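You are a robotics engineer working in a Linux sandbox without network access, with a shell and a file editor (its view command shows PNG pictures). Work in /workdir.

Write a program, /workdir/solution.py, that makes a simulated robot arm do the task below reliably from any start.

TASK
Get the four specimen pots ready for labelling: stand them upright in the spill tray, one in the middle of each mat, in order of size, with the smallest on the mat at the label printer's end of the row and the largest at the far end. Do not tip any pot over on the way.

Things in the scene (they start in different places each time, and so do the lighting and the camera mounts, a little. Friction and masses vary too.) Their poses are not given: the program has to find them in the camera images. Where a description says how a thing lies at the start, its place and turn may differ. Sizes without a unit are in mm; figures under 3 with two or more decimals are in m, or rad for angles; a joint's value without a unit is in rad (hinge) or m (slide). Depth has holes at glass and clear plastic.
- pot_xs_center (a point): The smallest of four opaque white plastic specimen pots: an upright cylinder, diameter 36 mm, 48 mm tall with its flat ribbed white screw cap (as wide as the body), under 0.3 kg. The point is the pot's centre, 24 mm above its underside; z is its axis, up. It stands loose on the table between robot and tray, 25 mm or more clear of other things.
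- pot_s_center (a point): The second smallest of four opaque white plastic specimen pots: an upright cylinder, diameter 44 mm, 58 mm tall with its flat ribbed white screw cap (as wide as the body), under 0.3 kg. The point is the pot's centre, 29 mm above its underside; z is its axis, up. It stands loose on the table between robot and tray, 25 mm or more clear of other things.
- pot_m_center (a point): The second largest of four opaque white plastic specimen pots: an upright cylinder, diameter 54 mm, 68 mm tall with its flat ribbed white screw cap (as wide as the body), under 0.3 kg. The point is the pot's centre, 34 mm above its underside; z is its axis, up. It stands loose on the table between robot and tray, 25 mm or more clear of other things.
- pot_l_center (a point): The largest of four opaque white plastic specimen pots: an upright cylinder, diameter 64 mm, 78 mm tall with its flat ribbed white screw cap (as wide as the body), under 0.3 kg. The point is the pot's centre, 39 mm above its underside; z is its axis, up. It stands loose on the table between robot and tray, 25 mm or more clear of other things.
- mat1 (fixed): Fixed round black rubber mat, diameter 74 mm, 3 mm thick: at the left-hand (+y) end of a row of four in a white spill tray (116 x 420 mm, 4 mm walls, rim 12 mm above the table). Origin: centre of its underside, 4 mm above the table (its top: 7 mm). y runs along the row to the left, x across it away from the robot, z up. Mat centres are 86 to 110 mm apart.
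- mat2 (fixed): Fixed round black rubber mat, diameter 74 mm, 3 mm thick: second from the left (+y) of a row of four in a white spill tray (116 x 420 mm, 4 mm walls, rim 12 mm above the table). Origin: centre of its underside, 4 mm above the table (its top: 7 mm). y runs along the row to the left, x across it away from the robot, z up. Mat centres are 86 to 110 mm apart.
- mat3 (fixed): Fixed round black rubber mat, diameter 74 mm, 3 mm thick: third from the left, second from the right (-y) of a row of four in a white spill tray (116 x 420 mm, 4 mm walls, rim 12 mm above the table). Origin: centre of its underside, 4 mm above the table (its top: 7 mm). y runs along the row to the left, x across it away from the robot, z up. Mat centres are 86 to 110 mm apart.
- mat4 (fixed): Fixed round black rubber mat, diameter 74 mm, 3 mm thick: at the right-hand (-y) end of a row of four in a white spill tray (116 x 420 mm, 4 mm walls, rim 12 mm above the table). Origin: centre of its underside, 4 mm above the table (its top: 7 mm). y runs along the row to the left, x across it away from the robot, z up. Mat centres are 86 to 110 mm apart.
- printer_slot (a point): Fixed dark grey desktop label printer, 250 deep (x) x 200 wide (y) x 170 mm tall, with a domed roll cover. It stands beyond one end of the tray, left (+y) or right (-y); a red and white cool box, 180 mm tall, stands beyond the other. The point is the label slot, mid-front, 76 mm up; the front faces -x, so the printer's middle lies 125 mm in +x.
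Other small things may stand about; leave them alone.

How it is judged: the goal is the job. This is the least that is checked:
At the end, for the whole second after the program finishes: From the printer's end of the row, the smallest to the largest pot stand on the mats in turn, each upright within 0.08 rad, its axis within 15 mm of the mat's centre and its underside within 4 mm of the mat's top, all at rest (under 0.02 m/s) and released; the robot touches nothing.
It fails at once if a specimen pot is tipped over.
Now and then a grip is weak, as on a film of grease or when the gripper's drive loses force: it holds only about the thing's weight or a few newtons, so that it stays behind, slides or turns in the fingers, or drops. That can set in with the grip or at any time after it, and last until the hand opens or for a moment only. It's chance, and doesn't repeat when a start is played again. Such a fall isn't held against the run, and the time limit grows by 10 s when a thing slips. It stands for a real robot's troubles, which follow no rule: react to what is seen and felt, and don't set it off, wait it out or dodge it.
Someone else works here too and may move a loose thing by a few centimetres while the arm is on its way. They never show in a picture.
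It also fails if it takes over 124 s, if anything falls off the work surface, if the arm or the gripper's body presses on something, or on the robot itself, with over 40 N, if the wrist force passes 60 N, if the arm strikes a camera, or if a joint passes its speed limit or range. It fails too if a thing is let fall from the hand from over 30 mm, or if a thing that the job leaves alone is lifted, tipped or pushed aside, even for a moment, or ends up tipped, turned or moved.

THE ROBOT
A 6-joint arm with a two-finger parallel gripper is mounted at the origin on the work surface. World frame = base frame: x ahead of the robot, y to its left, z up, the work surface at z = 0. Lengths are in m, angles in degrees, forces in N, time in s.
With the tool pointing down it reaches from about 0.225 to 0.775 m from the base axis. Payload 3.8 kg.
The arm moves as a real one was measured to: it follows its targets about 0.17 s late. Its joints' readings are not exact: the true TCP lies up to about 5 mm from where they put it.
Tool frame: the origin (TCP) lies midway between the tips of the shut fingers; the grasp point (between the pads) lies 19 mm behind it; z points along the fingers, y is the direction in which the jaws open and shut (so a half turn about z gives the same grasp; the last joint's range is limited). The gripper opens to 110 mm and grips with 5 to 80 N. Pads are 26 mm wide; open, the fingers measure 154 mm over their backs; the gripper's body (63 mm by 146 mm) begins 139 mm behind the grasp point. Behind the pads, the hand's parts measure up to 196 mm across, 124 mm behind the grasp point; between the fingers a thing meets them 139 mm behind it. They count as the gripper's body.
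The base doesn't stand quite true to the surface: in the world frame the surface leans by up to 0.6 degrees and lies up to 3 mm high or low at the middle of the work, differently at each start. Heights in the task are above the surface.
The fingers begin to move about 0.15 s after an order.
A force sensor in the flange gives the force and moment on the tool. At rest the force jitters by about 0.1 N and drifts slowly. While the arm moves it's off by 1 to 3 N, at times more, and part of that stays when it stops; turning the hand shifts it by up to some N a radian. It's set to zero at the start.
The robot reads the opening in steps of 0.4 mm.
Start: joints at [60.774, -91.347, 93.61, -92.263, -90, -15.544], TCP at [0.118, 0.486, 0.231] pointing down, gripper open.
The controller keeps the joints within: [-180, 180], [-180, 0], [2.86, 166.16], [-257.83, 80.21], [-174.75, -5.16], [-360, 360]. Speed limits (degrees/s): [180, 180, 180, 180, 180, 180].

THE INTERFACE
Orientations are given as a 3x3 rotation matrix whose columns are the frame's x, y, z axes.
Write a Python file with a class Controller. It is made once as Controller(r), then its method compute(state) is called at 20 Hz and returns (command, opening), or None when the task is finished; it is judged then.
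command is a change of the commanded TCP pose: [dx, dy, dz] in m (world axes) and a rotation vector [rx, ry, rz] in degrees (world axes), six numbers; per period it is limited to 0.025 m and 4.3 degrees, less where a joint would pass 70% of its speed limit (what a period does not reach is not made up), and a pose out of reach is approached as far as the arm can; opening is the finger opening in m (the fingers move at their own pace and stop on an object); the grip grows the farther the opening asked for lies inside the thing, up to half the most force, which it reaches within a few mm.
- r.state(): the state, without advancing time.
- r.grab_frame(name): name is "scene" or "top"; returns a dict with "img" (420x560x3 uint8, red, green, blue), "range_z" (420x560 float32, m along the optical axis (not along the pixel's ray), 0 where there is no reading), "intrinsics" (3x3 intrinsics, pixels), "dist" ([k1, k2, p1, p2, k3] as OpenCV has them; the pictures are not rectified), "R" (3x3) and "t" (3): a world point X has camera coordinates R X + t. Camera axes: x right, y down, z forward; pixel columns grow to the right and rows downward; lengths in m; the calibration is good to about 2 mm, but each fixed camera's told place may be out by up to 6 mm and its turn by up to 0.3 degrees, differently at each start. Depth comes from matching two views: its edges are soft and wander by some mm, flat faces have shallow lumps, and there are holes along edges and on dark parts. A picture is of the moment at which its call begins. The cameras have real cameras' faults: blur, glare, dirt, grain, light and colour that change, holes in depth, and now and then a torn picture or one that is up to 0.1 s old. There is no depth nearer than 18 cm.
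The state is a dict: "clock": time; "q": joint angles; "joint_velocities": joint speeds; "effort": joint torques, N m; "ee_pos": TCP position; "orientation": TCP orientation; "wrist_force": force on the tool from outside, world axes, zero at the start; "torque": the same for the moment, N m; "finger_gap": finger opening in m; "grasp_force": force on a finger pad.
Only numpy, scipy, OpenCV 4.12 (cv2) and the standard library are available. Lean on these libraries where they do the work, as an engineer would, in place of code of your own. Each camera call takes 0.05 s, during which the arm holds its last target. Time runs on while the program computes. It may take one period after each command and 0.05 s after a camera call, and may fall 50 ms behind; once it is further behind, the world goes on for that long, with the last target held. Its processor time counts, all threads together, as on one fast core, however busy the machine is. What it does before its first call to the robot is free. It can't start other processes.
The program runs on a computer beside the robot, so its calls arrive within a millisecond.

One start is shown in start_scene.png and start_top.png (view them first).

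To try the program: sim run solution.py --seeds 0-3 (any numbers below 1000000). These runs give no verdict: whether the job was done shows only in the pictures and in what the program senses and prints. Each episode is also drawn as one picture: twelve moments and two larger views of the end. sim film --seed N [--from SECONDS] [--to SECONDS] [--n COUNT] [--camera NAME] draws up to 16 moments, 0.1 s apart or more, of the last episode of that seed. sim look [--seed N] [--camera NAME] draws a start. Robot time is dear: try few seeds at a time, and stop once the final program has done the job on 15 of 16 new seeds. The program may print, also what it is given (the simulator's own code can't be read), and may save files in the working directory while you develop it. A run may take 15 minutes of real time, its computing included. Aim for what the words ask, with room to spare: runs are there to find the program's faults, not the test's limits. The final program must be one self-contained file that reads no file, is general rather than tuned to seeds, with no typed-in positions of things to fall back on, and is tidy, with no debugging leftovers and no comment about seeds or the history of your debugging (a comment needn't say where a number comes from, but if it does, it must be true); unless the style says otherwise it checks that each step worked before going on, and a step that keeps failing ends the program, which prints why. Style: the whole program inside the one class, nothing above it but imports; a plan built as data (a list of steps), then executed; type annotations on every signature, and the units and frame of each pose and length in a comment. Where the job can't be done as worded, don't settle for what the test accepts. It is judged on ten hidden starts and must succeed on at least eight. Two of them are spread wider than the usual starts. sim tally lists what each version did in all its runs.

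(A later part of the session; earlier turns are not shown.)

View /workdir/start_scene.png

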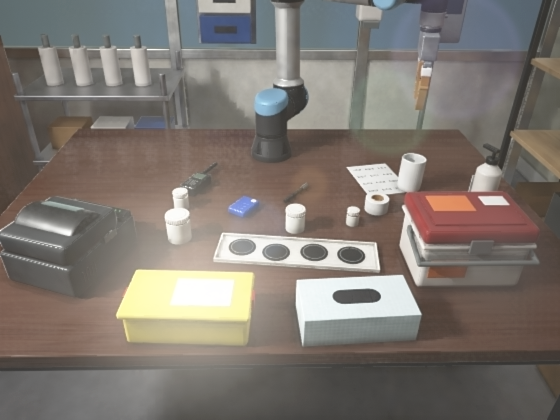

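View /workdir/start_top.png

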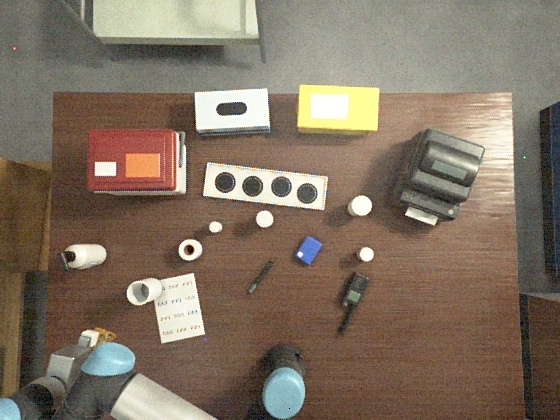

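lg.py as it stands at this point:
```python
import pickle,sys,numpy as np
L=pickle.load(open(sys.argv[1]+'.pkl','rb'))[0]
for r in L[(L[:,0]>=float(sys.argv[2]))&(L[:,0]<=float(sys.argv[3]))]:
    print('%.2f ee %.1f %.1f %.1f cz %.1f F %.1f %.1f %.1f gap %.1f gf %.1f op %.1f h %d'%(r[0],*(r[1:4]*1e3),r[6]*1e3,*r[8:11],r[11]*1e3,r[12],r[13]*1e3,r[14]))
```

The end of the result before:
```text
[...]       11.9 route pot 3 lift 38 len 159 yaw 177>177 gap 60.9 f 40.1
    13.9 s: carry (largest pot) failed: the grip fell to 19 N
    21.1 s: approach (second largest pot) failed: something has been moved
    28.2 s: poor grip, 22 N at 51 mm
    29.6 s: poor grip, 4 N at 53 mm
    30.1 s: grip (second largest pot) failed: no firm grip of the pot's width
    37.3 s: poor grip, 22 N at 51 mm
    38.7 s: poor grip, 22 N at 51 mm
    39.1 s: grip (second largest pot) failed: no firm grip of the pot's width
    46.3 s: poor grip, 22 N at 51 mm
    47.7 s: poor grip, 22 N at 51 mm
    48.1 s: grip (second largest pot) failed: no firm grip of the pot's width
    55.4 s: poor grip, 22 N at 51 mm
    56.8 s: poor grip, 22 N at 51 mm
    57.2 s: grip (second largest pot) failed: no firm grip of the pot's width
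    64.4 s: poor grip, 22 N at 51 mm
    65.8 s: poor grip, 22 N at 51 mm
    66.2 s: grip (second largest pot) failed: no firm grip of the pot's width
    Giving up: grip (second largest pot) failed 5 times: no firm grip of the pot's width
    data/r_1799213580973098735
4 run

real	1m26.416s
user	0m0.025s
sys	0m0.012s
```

```bash
cd /workdir; python3 lg.py data/r_1799213580973098735 12.6 17.2; python3 lg.py data/r_1799213581086238386 14.5 18; cat > sn.py <<'E'
import pickle,sys,numpy as np,cv2
L,sn,cams,mats=pickle.load(open(sys.argv[1]+'.pkl','rb'))
print([round(s[0],1) for s in sn]); rows=[]
for i in map(int,sys.argv[2:]):
    t,ti,td,si,sd=sn[i]; out=[]
    for n,im,z in (('top',ti,td),('scene',si,sd)):
        c=cams[n]; v,u=np.mgrid[:420,:560].astype(np.float32)
        b=cv2.undistortPoints(np.stack([u,v],-1).reshape(-1,1,2),c['K'],c['d']).reshape(420,560,2)
        H=((np.dstack([b,np.ones((420,560))])@c['axes'])*z[...,None]+c['origin'])[...,2]
        h=cv2.applyColorMap(np.clip((np.nan_to_num(H)+.015)/.11*255,0,255).astype(np.uint8),cv2.COLORMAP_TURBO); h[np.isnan(z)]=0
        out.append(np.hstack([im[130:300,130:430,::-1],h[130:300,130:430]]))
    rows.append(cv2.resize(np.hstack(out),None,fx=1.6,fy=1.6))
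cv2.imwrite('m.png',np.vstack(rows))
E
python3 sn.py data/r_1799213581077566600 1 2 3
```

View /workdir/m.png

```text
12.64 ee 537.2 125.8 89.2 cz 94.6 F 0.3 -0.6 -2.9 gap 60.9 gf 40.1 op 60.0 h 3
12.69 ee 537.2 125.9 91.1 cz 94.6 F -0.6 0.2 -2.5 gap 60.9 gf 40.1 op 60.0 h 3
12.74 ee 537.2 125.8 92.5 cz 94.6 F -0.6 -0.0 -3.0 gap 60.9 gf 40.1 op 60.0 h 3
12.79 ee 537.2 125.8 93.3 cz 94.6 F -0.5 -0.0 -2.5 gap 60.9 gf 40.1 op 60.0 h 3
12.84 ee 537.2 125.9 93.8 cz 94.6 F -0.7 0.4 -2.9 gap 60.9 gf 40.1 op 60.0 h 3
12.89 ee 537.1 125.8 94.0 cz 94.6 F -0.6 -0.2 -3.3 gap 60.9 gf 40.1 op 60.0 h 3
12.99 ee 537.3 126.2 94.3 cz 94.6 F -0.6 0.1 -3.4 gap 60.9 gf 40.1 op 60.0 h 3
13.04 ee 537.6 126.7 94.3 cz 94.6 F -0.8 -0.3 -3.2 gap 60.9 gf 40.1 op 60.0 h 3
13.09 ee 538.3 127.6 94.4 cz 94.7 F -1.0 -0.3 -3.1 gap 60.9 gf 40.1 op 60.0 h 3
13.14 ee 539.4 129.2 94.4 cz 94.7 F -1.0 -0.5 -3.2 gap 60.9 gf 40.1 op 60.0 h 3
13.19 ee 541.2 131.4 94.4 cz 94.8 F -0.9 -0.9 -3.4 gap 60.9 gf 40.1 op 60.0 h 3
13.24 ee 543.7 134.3 94.5 cz 94.8 F -1.6 -1.1 -3.1 gap 60.9 gf 40.1 op 60.0 h 3
13.29 ee 546.8 137.8 94.5 cz 94.9 F -1.9 -1.1 -3.2 gap 60.9 gf 40.1 op 60.0 h 3
13.34 ee 550.7 141.8 94.7 cz 95.0 F -1.4 -0.6 -2.0 gap 60.9 gf 40.1 op 60.0 h 3
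13.44 ee 559.2 149.6 94.8 cz 95.1 F -0.1 0.4 -2.8 gap 60.9 gf 40.0 op 60.0 h 3
13.49 ee 562.8 152.6 94.8 cz 95.2 F -0.1 0.1 -3.1 gap 60.9 gf 40.1 op 60.0 h 3
13.54 ee 567.0 155.6 94.9 cz 95.2 F -1.9 -0.4 -4.1 gap 60.9 gf 40.1 op 60.0 h 3
13.59 ee 572.0 158.7 95.0 cz 95.3 F -1.0 -0.9 -4.9 gap 60.9 gf 40.1 op 60.0 h 3
13.64 ee 577.5 161.8 95.1 cz 95.4 F -0.2 -0.1 -2.6 gap 60.9 gf 40.1 op 60.0 h 3
13.69 ee 583.4 164.6 95.2 cz 95.5 F -1.5 -0.4 -2.6 gap 60.9 gf 40.1 op 60.0 h 3
13.74 ee 589.6 167.1 95.3 cz 95.6 F -1.3 -0.6 -2.3 gap 60.9 gf 40.1 op 60.0 h 3
13.79 ee 595.9 169.4 95.3 cz 95.7 F -1.0 -0.6 -1.6 gap 60.9 gf 40.1 op 60.0 h 3
13.89 ee 608.2 172.9 95.5 cz 95.8 F -0.4 -0.5 -3.0 gap 60.9 gf 40.0 op 60.0 h 3
13.94 ee 613.0 174.0 95.5 cz 95.9 F -1.7 0.2 -2.2 gap 60.5 gf 18.7 op 60.0 h 3
13.99 ee 618.2 175.1 95.5 cz 95.9 F -1.0 0.1 -3.1 gap 60.5 gf 16.7 op 60.0 h 3
14.04 ee 623.2 175.8 95.6 cz 95.9 F -0.5 0.7 -2.7 gap 60.5 gf 17.2 op 60.0 h 3
14.09 ee 626.9 176.3 95.6 cz 95.9 F -1.0 0.2 -3.1 gap 60.5 gf 17.3 op 60.0 h 3
14.14 ee 629.8 176.8 95.5 cz 96.0 F -1.5 -0.0 -2.8 gap 60.5 gf 17.3 op 60.0 h 3
14.19 ee 632.6 177.0 95.6 cz 96.0 F -0.7 -0.1 -3.0 gap 60.5 gf 17.4 op 60.0 h 3
14.24 ee 635.7 177.2 95.7 cz 96.1 F -1.4 -0.2 -3.7 gap 60.5 gf 17.4 op 60.0 h 3
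14.29 ee 639.5 177.3 95.8 cz 96.2 F -0.7 0.3 -3.3 gap 60.5 gf 17.4 op 60.0 h 3
14.34 ee 644.0 177.5 95.8 cz 96.3 F -0.7 0.2 -3.3 gap 60.5 gf 17.4 op 60.0 h 3
14.39 ee 649.2 177.4 96.0 cz 96.4 F -1.1 -0.3 -2.5 gap 60.5 gf 17.4 op 60.0 h 3
14.44 ee 654.6 177.3 96.1 cz 96.4 F -0.6 0.5 -3.3 gap 60.5 gf 17.4 op 60.0 h 3
14.49 ee 660.0 177.0 96.1 cz 96.5 F -0.0 0.8 -3.1 gap 60.5 gf 17.4 op 60.0 h 3
14.54 ee 664.7 176.7 96.1 cz 96.5 F -0.5 0.1 -3.1 gap 60.5 gf 17.4 op 60.0 h 3
14.59 ee 668.8 176.4 96.1 cz 96.5 F -0.3 -0.1 -2.7 gap 60.5 gf 17.4 op 60.0 h 3
14.64 ee 672.0 176.1 96.2 cz 96.5 F -0.6 -0.5 -3.3 gap 60.5 gf 17.4 op 60.0 h 3
14.69 ee 674.4 175.9 96.2 cz 96.5 F -0.3 0.2 -3.3 gap 60.5 gf 17.4 op 60.0 h 3
14.74 ee 675.9 175.7 96.2 cz 96.5 F -0.8 0.6 -2.9 gap 60.5 gf 17.4 op 60.0 h 3
14.79 ee 676.8 175.6 96.1 cz 96.5 F -0.7 0.2 -3.2 gap 60.5 gf 17.4 op 60.0 h 3
14.84 ee 677.3 175.6 96.1 cz 96.5 F -1.1 -0.4 -3.3 gap 60.5 gf 17.4 op 60.0 h 3
14.89 ee 677.7 175.6 96.1 cz 93.5 F -0.9 0.3 -2.7 gap 60.5 gf 17.4 op 60.0 h 3
14.94 ee 677.9 175.6 95.8 cz 90.8 F -0.8 0.1 -2.4 gap 60.5 gf 17.4 op 60.0 h 3
14.99 ee 678.0 175.6 94.7 cz 88.4 F -0.6 -0.1 -2.5 gap 60.5 gf 17.4 op 60.0 h 3
15.04 ee 678.1 175.6 92.9 cz 86.2 F -1.1 -0.7 -2.5 gap 60.5 gf 17.4 op 60.0 h 3
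15.09 ee 678.0 175.6 90.8 cz 84.3 F -0.4 -0.5 -2.8 gap 60.5 gf 17.4 op 60.0 h 3
15.14 ee 678.0 175.5 88.7 cz 82.6 F -0.1 0.2 -2.2 gap 60.5 gf 17.4 op 60.0 h 3
15.19 ee 678.0 175.5 86.6 cz 81.0 F 0.3 0.1 -2.4 gap 60.5 gf 17.4 op 60.0 h 3
15.24 ee 678.0 175.6 84.7 cz 79.6 F -0.9 -0.1 -2.1 gap 60.5 gf 17.4 op 60.0 h 3
15.29 ee 678.0 175.5 83.0 cz 78.4 F -0.5 -0.2 -2.3 gap 60.5 gf 17.4 op 60.0 h 3
15.34 ee 678.0 175.6 81.4 cz 77.3 F -0.2 0.1 -2.4 gap 60.5 gf 17.4 op 60.0 h 3
15.39 ee 678.0 175.6 79.9 cz 76.3 F 0.1 0.2 -2.6 gap 60.5 gf 17.4 op 60.0 h 3
15.44 ee 678.0 175.6 78.6 cz 75.4 F -0.5 -0.8 -3.0 gap 60.5 gf 17.4 op 60.0 h 3
15.49 ee 678.0 175.5 77.5 cz 74.6 F -0.2 -0.2 -3.0 gap 60.5 gf 17.4 op 60.0 h 3
15.54 ee 678.0 175.5 76.4 cz 73.9 F 0.2 -0.3 -2.8 gap 60.5 gf 17.4 op 60.0 h 3
15.59 ee 678.0 175.5 75.5 cz 73.3 F -0.4 -0.3 -2.9 gap 60.5 gf 17.4 op 60.0 h 3
15.64 ee 678.0 175.5 74.6 cz 72.7 F 0.3 0.3 -2.2 gap 60.5 gf 17.4 op 60.0 h 3
15.69 ee 678.0 175.6 73.9 cz 72.1 F 0.3 0.1 -2.5 gap 60.5 gf 17.4 op 60.0 h 3
15.74 ee 678.0 175.5 73.2 cz 71.5 F 0.7 0.1 -2.7 gap 60.5 gf 17.4 op 60.0 h 3
15.79 ee 678.0 175.5 72.6 cz 70.9 F 0.4 0.1 -2.5 gap 60.5 gf 17.4 op 60.0 h 3
15.84 ee 678.0 175.6 72.0 cz 70.3 F -1.6 0.1 2.8 gap 60.5 gf 17.6 op 60.0 h 3
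15.89 ee 678.1 175.6 71.8 cz 72.0 F -3.6 -0.3 7.3 gap 60.5 gf 17.8 op 60.0 h 3
15.94 ee 678.1 175.6 71.8 cz 72.0 F -3.7 -0.2 6.3 gap 60.5 gf 17.8 op 92.0 h -1
15.99 ee 678.1 175.6 71.9 cz 72.0 F -2.8 -0.2 3.8 gap 60.5 gf 17.6 op 92.0 h -1
16.04 ee 678.1 175.6 72.0 cz 72.0 F -2.4 -0.3 2.8 gap 60.5 gf 17.6 op 92.0 h -1
16.09 ee 678.2 175.6 72.1 cz 72.0 F -0.3 -0.3 -0.3 gap 69.7 gf 0.0 op 92.0 h -1
16.14 ee 678.2 175.6 72.0 cz 72.0 F -0.4 -0.4 0.1 gap 83.5 gf 0.0 op 92.0 h -1
16.19 ee 678.2 175.6 72.1 cz 72.0 F -0.1 -0.3 0.0 gap 88.9 gf 0.0 op 92.0 h -1
16.24 ee 678.2 175.5 72.0 cz 72.0 F 0.3 -0.1 -0.3 gap 90.8 gf 0.0 op 92.0 h -1
16.29 ee 678.2 175.6 72.0 cz 72.0 F -0.1 -0.3 0.0 gap 91.5 gf 0.0 op 92.0 h -1
16.34 ee 678.2 175.5 72.0 cz 72.0 F -0.2 -0.2 -0.2 gap 91.9 gf 0.0 op 92.0 h -1
16.39 ee 678.2 175.6 72.1 cz 74.9 F -0.2 -0.4 0.0 gap 91.9 gf 0.0 op 92.0 h -1
16.44 ee 678.1 175.5 72.4 cz 80.6 F -0.2 0.0 -0.8 gap 91.9 gf 0.0 op 92.0 h -1
16.49 ee 678.0 175.5 73.9 cz 89.2 F -0.5 -0.2 -1.9 gap 91.9 gf 0.0 op 92.0 h -1
16.54 ee 678.0 175.5 77.4 cz 100.6 F -0.6 -0.2 -2.1 gap 91.9 gf 0.0 op 92.0 h -1
16.59 ee 677.9 175.5 83.0 cz 114.9 F -0.7 0.5 -2.3 gap 91.9 gf 0.0 op 92.0 h -1
16.64 ee 678.0 175.6 91.2 cz 132.0 F -1.3 0.2 -1.5 gap 91.9 gf 0.0 op 92.0 h -1
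16.69 ee 678.1 175.5 102.1 cz 152.0 F -0.8 -1.1 -2.2 gap 91.9 gf 0.0 op 92.0 h -1
16.74 ee 678.4 175.6 115.8 cz 172.0 F -0.2 -0.8 -2.8 gap 91.9 gf 0.0 op 92.0 h -1
16.79 ee 678.8 175.6 131.9 cz 192.0 F -0.0 0.9 -2.3 gap 91.9 gf 0.0 op 92.0 h -1
16.84 ee 679.1 175.6 149.7 cz 209.2 F 1.3 1.7 -2.0 gap 91.9 gf 0.0 op 92.0 h -1
16.89 ee 679.1 175.5 168.1 cz 223.5 F -0.3 1.5 -1.5 gap 91.9 gf 0.0 op 92.0 h -1
16.94 ee 677.8 174.8 185.9 cz 234.9 F 0.2 2.6 0.7 gap 91.9 gf 0.0 op 92.0 h -1
16.99 ee 674.7 173.5 202.1 cz 243.4 F 1.7 0.1 1.1 gap 91.9 gf 0.0 op 92.0 h -1
17.04 ee 669.5 171.3 216.1 cz 249.0 F 1.4 1.2 1.7 gap 91.9 gf 0.0 op 92.0 h -1
17.09 ee 662.0 168.1 227.7 cz 251.7 F 1.4 2.0 1.8 gap 91.9 gf 0.0 op 92.0 h -1
17.14 ee 652.3 163.9 236.8 cz 251.6 F 2.0 1.6 -0.7 gap 91.9 gf 0.0 op 92.0 h -1
17.19 ee 640.2 158.7 243.2 cz 251.3 F 2.6 1.5 1.0 gap 91.9 gf 0.0 op 92.0 h -1
14.54 ee 646.3 92.4 64.8 cz 64.6 F -2.5 0.0 -0.6 gap 32.9 gf 39.3 op 32.0 h 0
14.59 ee 652.6 91.6 64.8 cz 64.6 F -1.9 0.6 -0.8 gap 32.9 gf 39.3 op 32.0 h 0
14.64 ee 658.9 91.0 64.8 cz 64.6 F -1.9 -0.2 -0.8 gap 32.9 gf 39.3 op 32.0 h 0
14.69 ee 665.0 90.4 64.7 cz 64.6 F -1.7 0.3 -0.5 gap 32.9 gf 39.3 op 32.0 h 0
14.74 ee 670.4 89.9 64.6 cz 64.6 F -1.7 -0.1 -0.6 gap 32.9 gf 39.3 op 32.0 h 0
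14.84 ee 678.6 89.3 64.6 cz 64.6 F -1.8 0.2 -0.7 gap 32.9 gf 39.3 op 32.0 h 0
14.89 ee 681.1 89.0 64.6 cz 64.6 F -1.8 -0.1 -0.2 gap 32.9 gf 39.3 op 32.0 h 0
14.94 ee 683.1 88.9 64.5 cz 64.6 F -1.9 -0.1 -0.5 gap 32.9 gf 39.3 op 32.0 h 0
14.99 ee 684.5 88.8 64.5 cz 64.6 F -1.7 0.4 -0.2 gap 32.9 gf 39.3 op 32.0 h 0
15.04 ee 685.4 88.8 64.5 cz 64.6 F -2.3 0.3 -0.5 gap 32.9 gf 39.3 op 32.0 h 0
15.09 ee 685.9 88.8 64.5 cz 64.6 F -2.3 0.5 0.0 gap 32.9 gf 39.3 op 32.0 h 0
15.14 ee 686.3 88.8 64.5 cz 61.6 F -2.6 0.5 -0.2 gap 32.9 gf 39.3 op 32.0 h 0
15.19 ee 686.5 88.7 64.2 cz 58.9 F -1.9 0.6 0.7 gap 32.9 gf 39.3 op 32.0 h 0
15.24 ee 686.6 88.7 63.0 cz 56.5 F -1.6 0.6 0.2 gap 32.9 gf 39.3 op 32.0 h 0
15.29 ee 686.6 88.7 61.2 cz 54.3 F -1.9 0.6 -0.1 gap 32.9 gf 39.3 op 32.0 h 0
15.34 ee 686.6 88.7 59.1 cz 52.4 F -2.2 0.2 -0.5 gap 32.9 gf 39.3 op 32.0 h 0
15.39 ee 686.6 88.7 57.0 cz 50.6 F -1.7 -0.2 -0.0 gap 32.9 gf 39.3 op 32.0 h 0
15.44 ee 686.6 88.7 55.0 cz 49.1 F -1.8 0.2 -0.0 gap 32.9 gf 39.3 op 32.0 h 0
15.49 ee 686.6 88.7 53.1 cz 47.7 F -2.2 0.2 0.1 gap 32.9 gf 39.3 op 32.0 h 0
15.54 ee 686.6 88.7 51.3 cz 46.5 F -1.9 -0.2 -0.1 gap 32.9 gf 39.3 op 32.0 h 0
15.59 ee 686.6 88.8 49.7 cz 45.4 F -1.6 -0.2 0.1 gap 32.9 gf 39.3 op 32.0 h 0
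15.64 ee 686.6 88.8 48.3 cz 44.4 F -0.8 0.1 -0.3 gap 32.9 gf 39.3 op 32.0 h 0
15.69 ee 686.6 88.7 47.0 cz 43.5 F -1.2 0.3 -0.4 gap 32.9 gf 39.3 op 32.0 h 0
15.74 ee 686.6 88.7 45.8 cz 42.7 F -0.9 0.4 0.1 gap 32.9 gf 39.3 op 32.0 h 0
15.79 ee 686.6 88.7 44.8 cz 42.0 F -1.1 0.7 -0.4 gap 32.9 gf 39.3 op 32.0 h 0
15.84 ee 686.6 88.7 43.9 cz 41.3 F -1.8 0.7 -0.3 gap 32.9 gf 39.3 op 32.0 h 0
15.89 ee 686.6 88.8 43.0 cz 40.7 F -1.7 0.5 -0.1 gap 32.9 gf 39.3 op 32.0 h 0
15.94 ee 686.6 88.7 42.3 cz 40.1 F -1.8 1.0 -0.2 gap 32.9 gf 39.3 op 32.0 h 0
15.99 ee 686.6 88.7 41.6 cz 39.5 F -2.1 0.6 0.2 gap 32.9 gf 39.3 op 32.0 h 0
16.04 ee 686.7 88.8 40.9 cz 38.9 F -1.6 0.1 0.1 gap 32.9 gf 39.3 op 32.0 h 0
16.09 ee 686.6 88.7 40.3 cz 38.3 F -1.7 0.7 0.2 gap 32.9 gf 39.3 op 32.0 h 0
16.14 ee 686.7 88.7 39.7 cz 37.7 F -1.6 0.6 0.0 gap 32.9 gf 39.3 op 32.0 h 0
16.19 ee 686.6 88.7 39.0 cz 37.1 F -1.2 0.5 -0.2 gap 32.9 gf 39.3 op 32.0 h 0
16.24 ee 686.6 88.7 38.5 cz 36.5 F -1.8 0.2 0.3 gap 32.9 gf 39.3 op 32.0 h 0
16.29 ee 686.6 88.7 37.8 cz 35.9 F -1.9 0.2 0.1 gap 32.9 gf 39.3 op 32.0 h 0
16.34 ee 686.6 88.7 37.3 cz 35.3 F -1.8 0.1 0.1 gap 32.9 gf 39.3 op 32.0 h 0
16.39 ee 686.6 88.7 36.7 cz 34.7 F -2.2 0.1 0.3 gap 32.9 gf 39.3 op 32.0 h 0
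16.44 ee 686.6 88.8 36.1 cz 34.1 F -2.2 0.0 -0.1 gap 32.9 gf 39.3 op 32.0 h 0
16.49 ee 686.7 88.7 35.5 cz 33.5 F -1.6 0.3 -0.1 gap 32.9 gf 39.3 op 32.0 h 0
16.54 ee 686.6 88.7 34.8 cz 32.9 F -1.7 0.3 -0.1 gap 32.9 gf 39.3 op 32.0 h 0
16.59 ee 686.6 88.7 34.3 cz 32.3 F -1.8 0.2 -0.2 gap 32.9 gf 39.3 op 32.0 h 0
16.64 ee 686.6 88.8 33.6 cz 31.7 F -2.2 0.7 1.4 gap 32.9 gf 39.3 op 32.0 h 0
16.69 ee 686.7 88.7 33.5 cz 31.1 F -7.0 1.1 11.6 gap 32.9 gf 39.5 op 32.0 h 0
16.74 ee 686.8 88.7 33.3 cz 33.5 F -9.5 0.6 17.2 gap 32.9 gf 39.6 op 32.0 h 0
16.79 ee 686.8 88.7 33.4 cz 33.5 F -8.2 0.3 12.2 gap 32.9 gf 39.4 op 64.0 h -1
16.84 ee 686.7 88.8 33.5 cz 33.5 F -5.6 0.7 7.3 gap 32.9 gf 39.4 op 64.0 h -1
16.89 ee 686.7 88.7 33.6 cz 33.5 F -4.5 0.3 4.8 gap 32.9 gf 39.3 op 64.0 h -1
16.94 ee 686.7 88.7 33.5 cz 33.5 F -2.0 0.3 -0.1 gap 42.1 gf 0.0 op 64.0 h -1
16.99 ee 686.7 88.7 33.4 cz 33.5 F -1.7 0.1 0.1 gap 55.5 gf 0.0 op 64.0 h -1
17.04 ee 686.6 88.7 33.4 cz 33.5 F -2.1 0.1 0.4 gap 60.9 gf 0.0 op 64.0 h -1
17.09 ee 686.7 88.7 33.4 cz 33.5 F -1.7 0.3 0.4 gap 62.8 gf 0.0 op 64.0 h -1
17.14 ee 686.6 88.7 33.5 cz 33.5 F -1.6 0.6 0.2 gap 63.6 gf 0.0 op 64.0 h -1
17.19 ee 686.6 88.7 33.5 cz 33.5 F -1.7 0.3 0.4 gap 64.0 gf 0.0 op 64.0 h -1
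17.24 ee 686.7 88.7 33.5 cz 36.3 F -1.5 0.5 0.1 gap 64.0 gf 0.0 op 64.0 h -1
17.29 ee 686.6 88.7 33.9 cz 42.0 F -1.7 -0.1 -0.7 gap 64.0 gf 0.0 op 64.0 h -1
17.34 ee 686.4 88.8 35.4 cz 50.6 F -1.6 0.0 -1.6 gap 64.0 gf 0.0 op 64.0 h -1
17.39 ee 686.3 88.7 38.8 cz 62.0 F -1.3 -0.2 -1.8 gap 64.0 gf 0.0 op 64.0 h -1
17.44 ee 686.3 88.8 44.5 cz 76.3 F -2.1 -0.4 -3.0 gap 64.0 gf 0.0 op 64.0 h -1
17.49 ee 686.4 88.7 52.7 cz 93.5 F -1.4 0.4 -3.0 gap 64.0 gf 0.0 op 64.0 h -1
17.54 ee 686.5 88.7 63.6 cz 113.5 F -1.6 1.3 -3.0 gap 64.0 gf 0.0 op 64.0 h -1
17.59 ee 686.8 88.7 77.2 cz 133.5 F -2.2 1.2 -2.8 gap 64.0 gf 0.0 op 64.0 h -1
17.64 ee 687.1 88.7 93.3 cz 153.5 F -0.6 1.2 -2.3 gap 64.0 gf 0.0 op 64.0 h -1
17.69 ee 687.5 88.7 111.1 cz 173.5 F -2.9 1.0 -1.1 gap 64.0 gf 0.0 op 64.0 h -1
17.74 ee 687.8 88.7 129.9 cz 193.1 F -3.0 -0.0 -0.7 gap 64.0 gf 0.0 op 64.0 h -1
17.79 ee 688.0 88.6 149.1 cz 209.8 F -1.4 -0.3 0.1 gap 64.0 gf 0.0 op 64.0 h -1
17.84 ee 687.6 88.5 168.2 cz 223.7 F -0.3 1.1 0.6 gap 64.0 gf 0.0 op 64.0 h -1
17.89 ee 685.9 88.2 186.2 cz 234.7 F 0.4 2.4 0.7 gap 64.0 gf 0.0 op 64.0 h -1
17.94 ee 682.3 87.4 202.3 cz 242.8 F -0.2 1.5 1.9 gap 64.0 gf 0.0 op 64.0 h -1
17.99 ee 676.5 86.2 216.2 cz 248.1 F -0.4 1.8 0.9 gap 64.0 gf 0.0 op 64.0 h -1
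[3.0, 6.5, 15.9, 15.9, 25.6, 35.0, 44.2]
```

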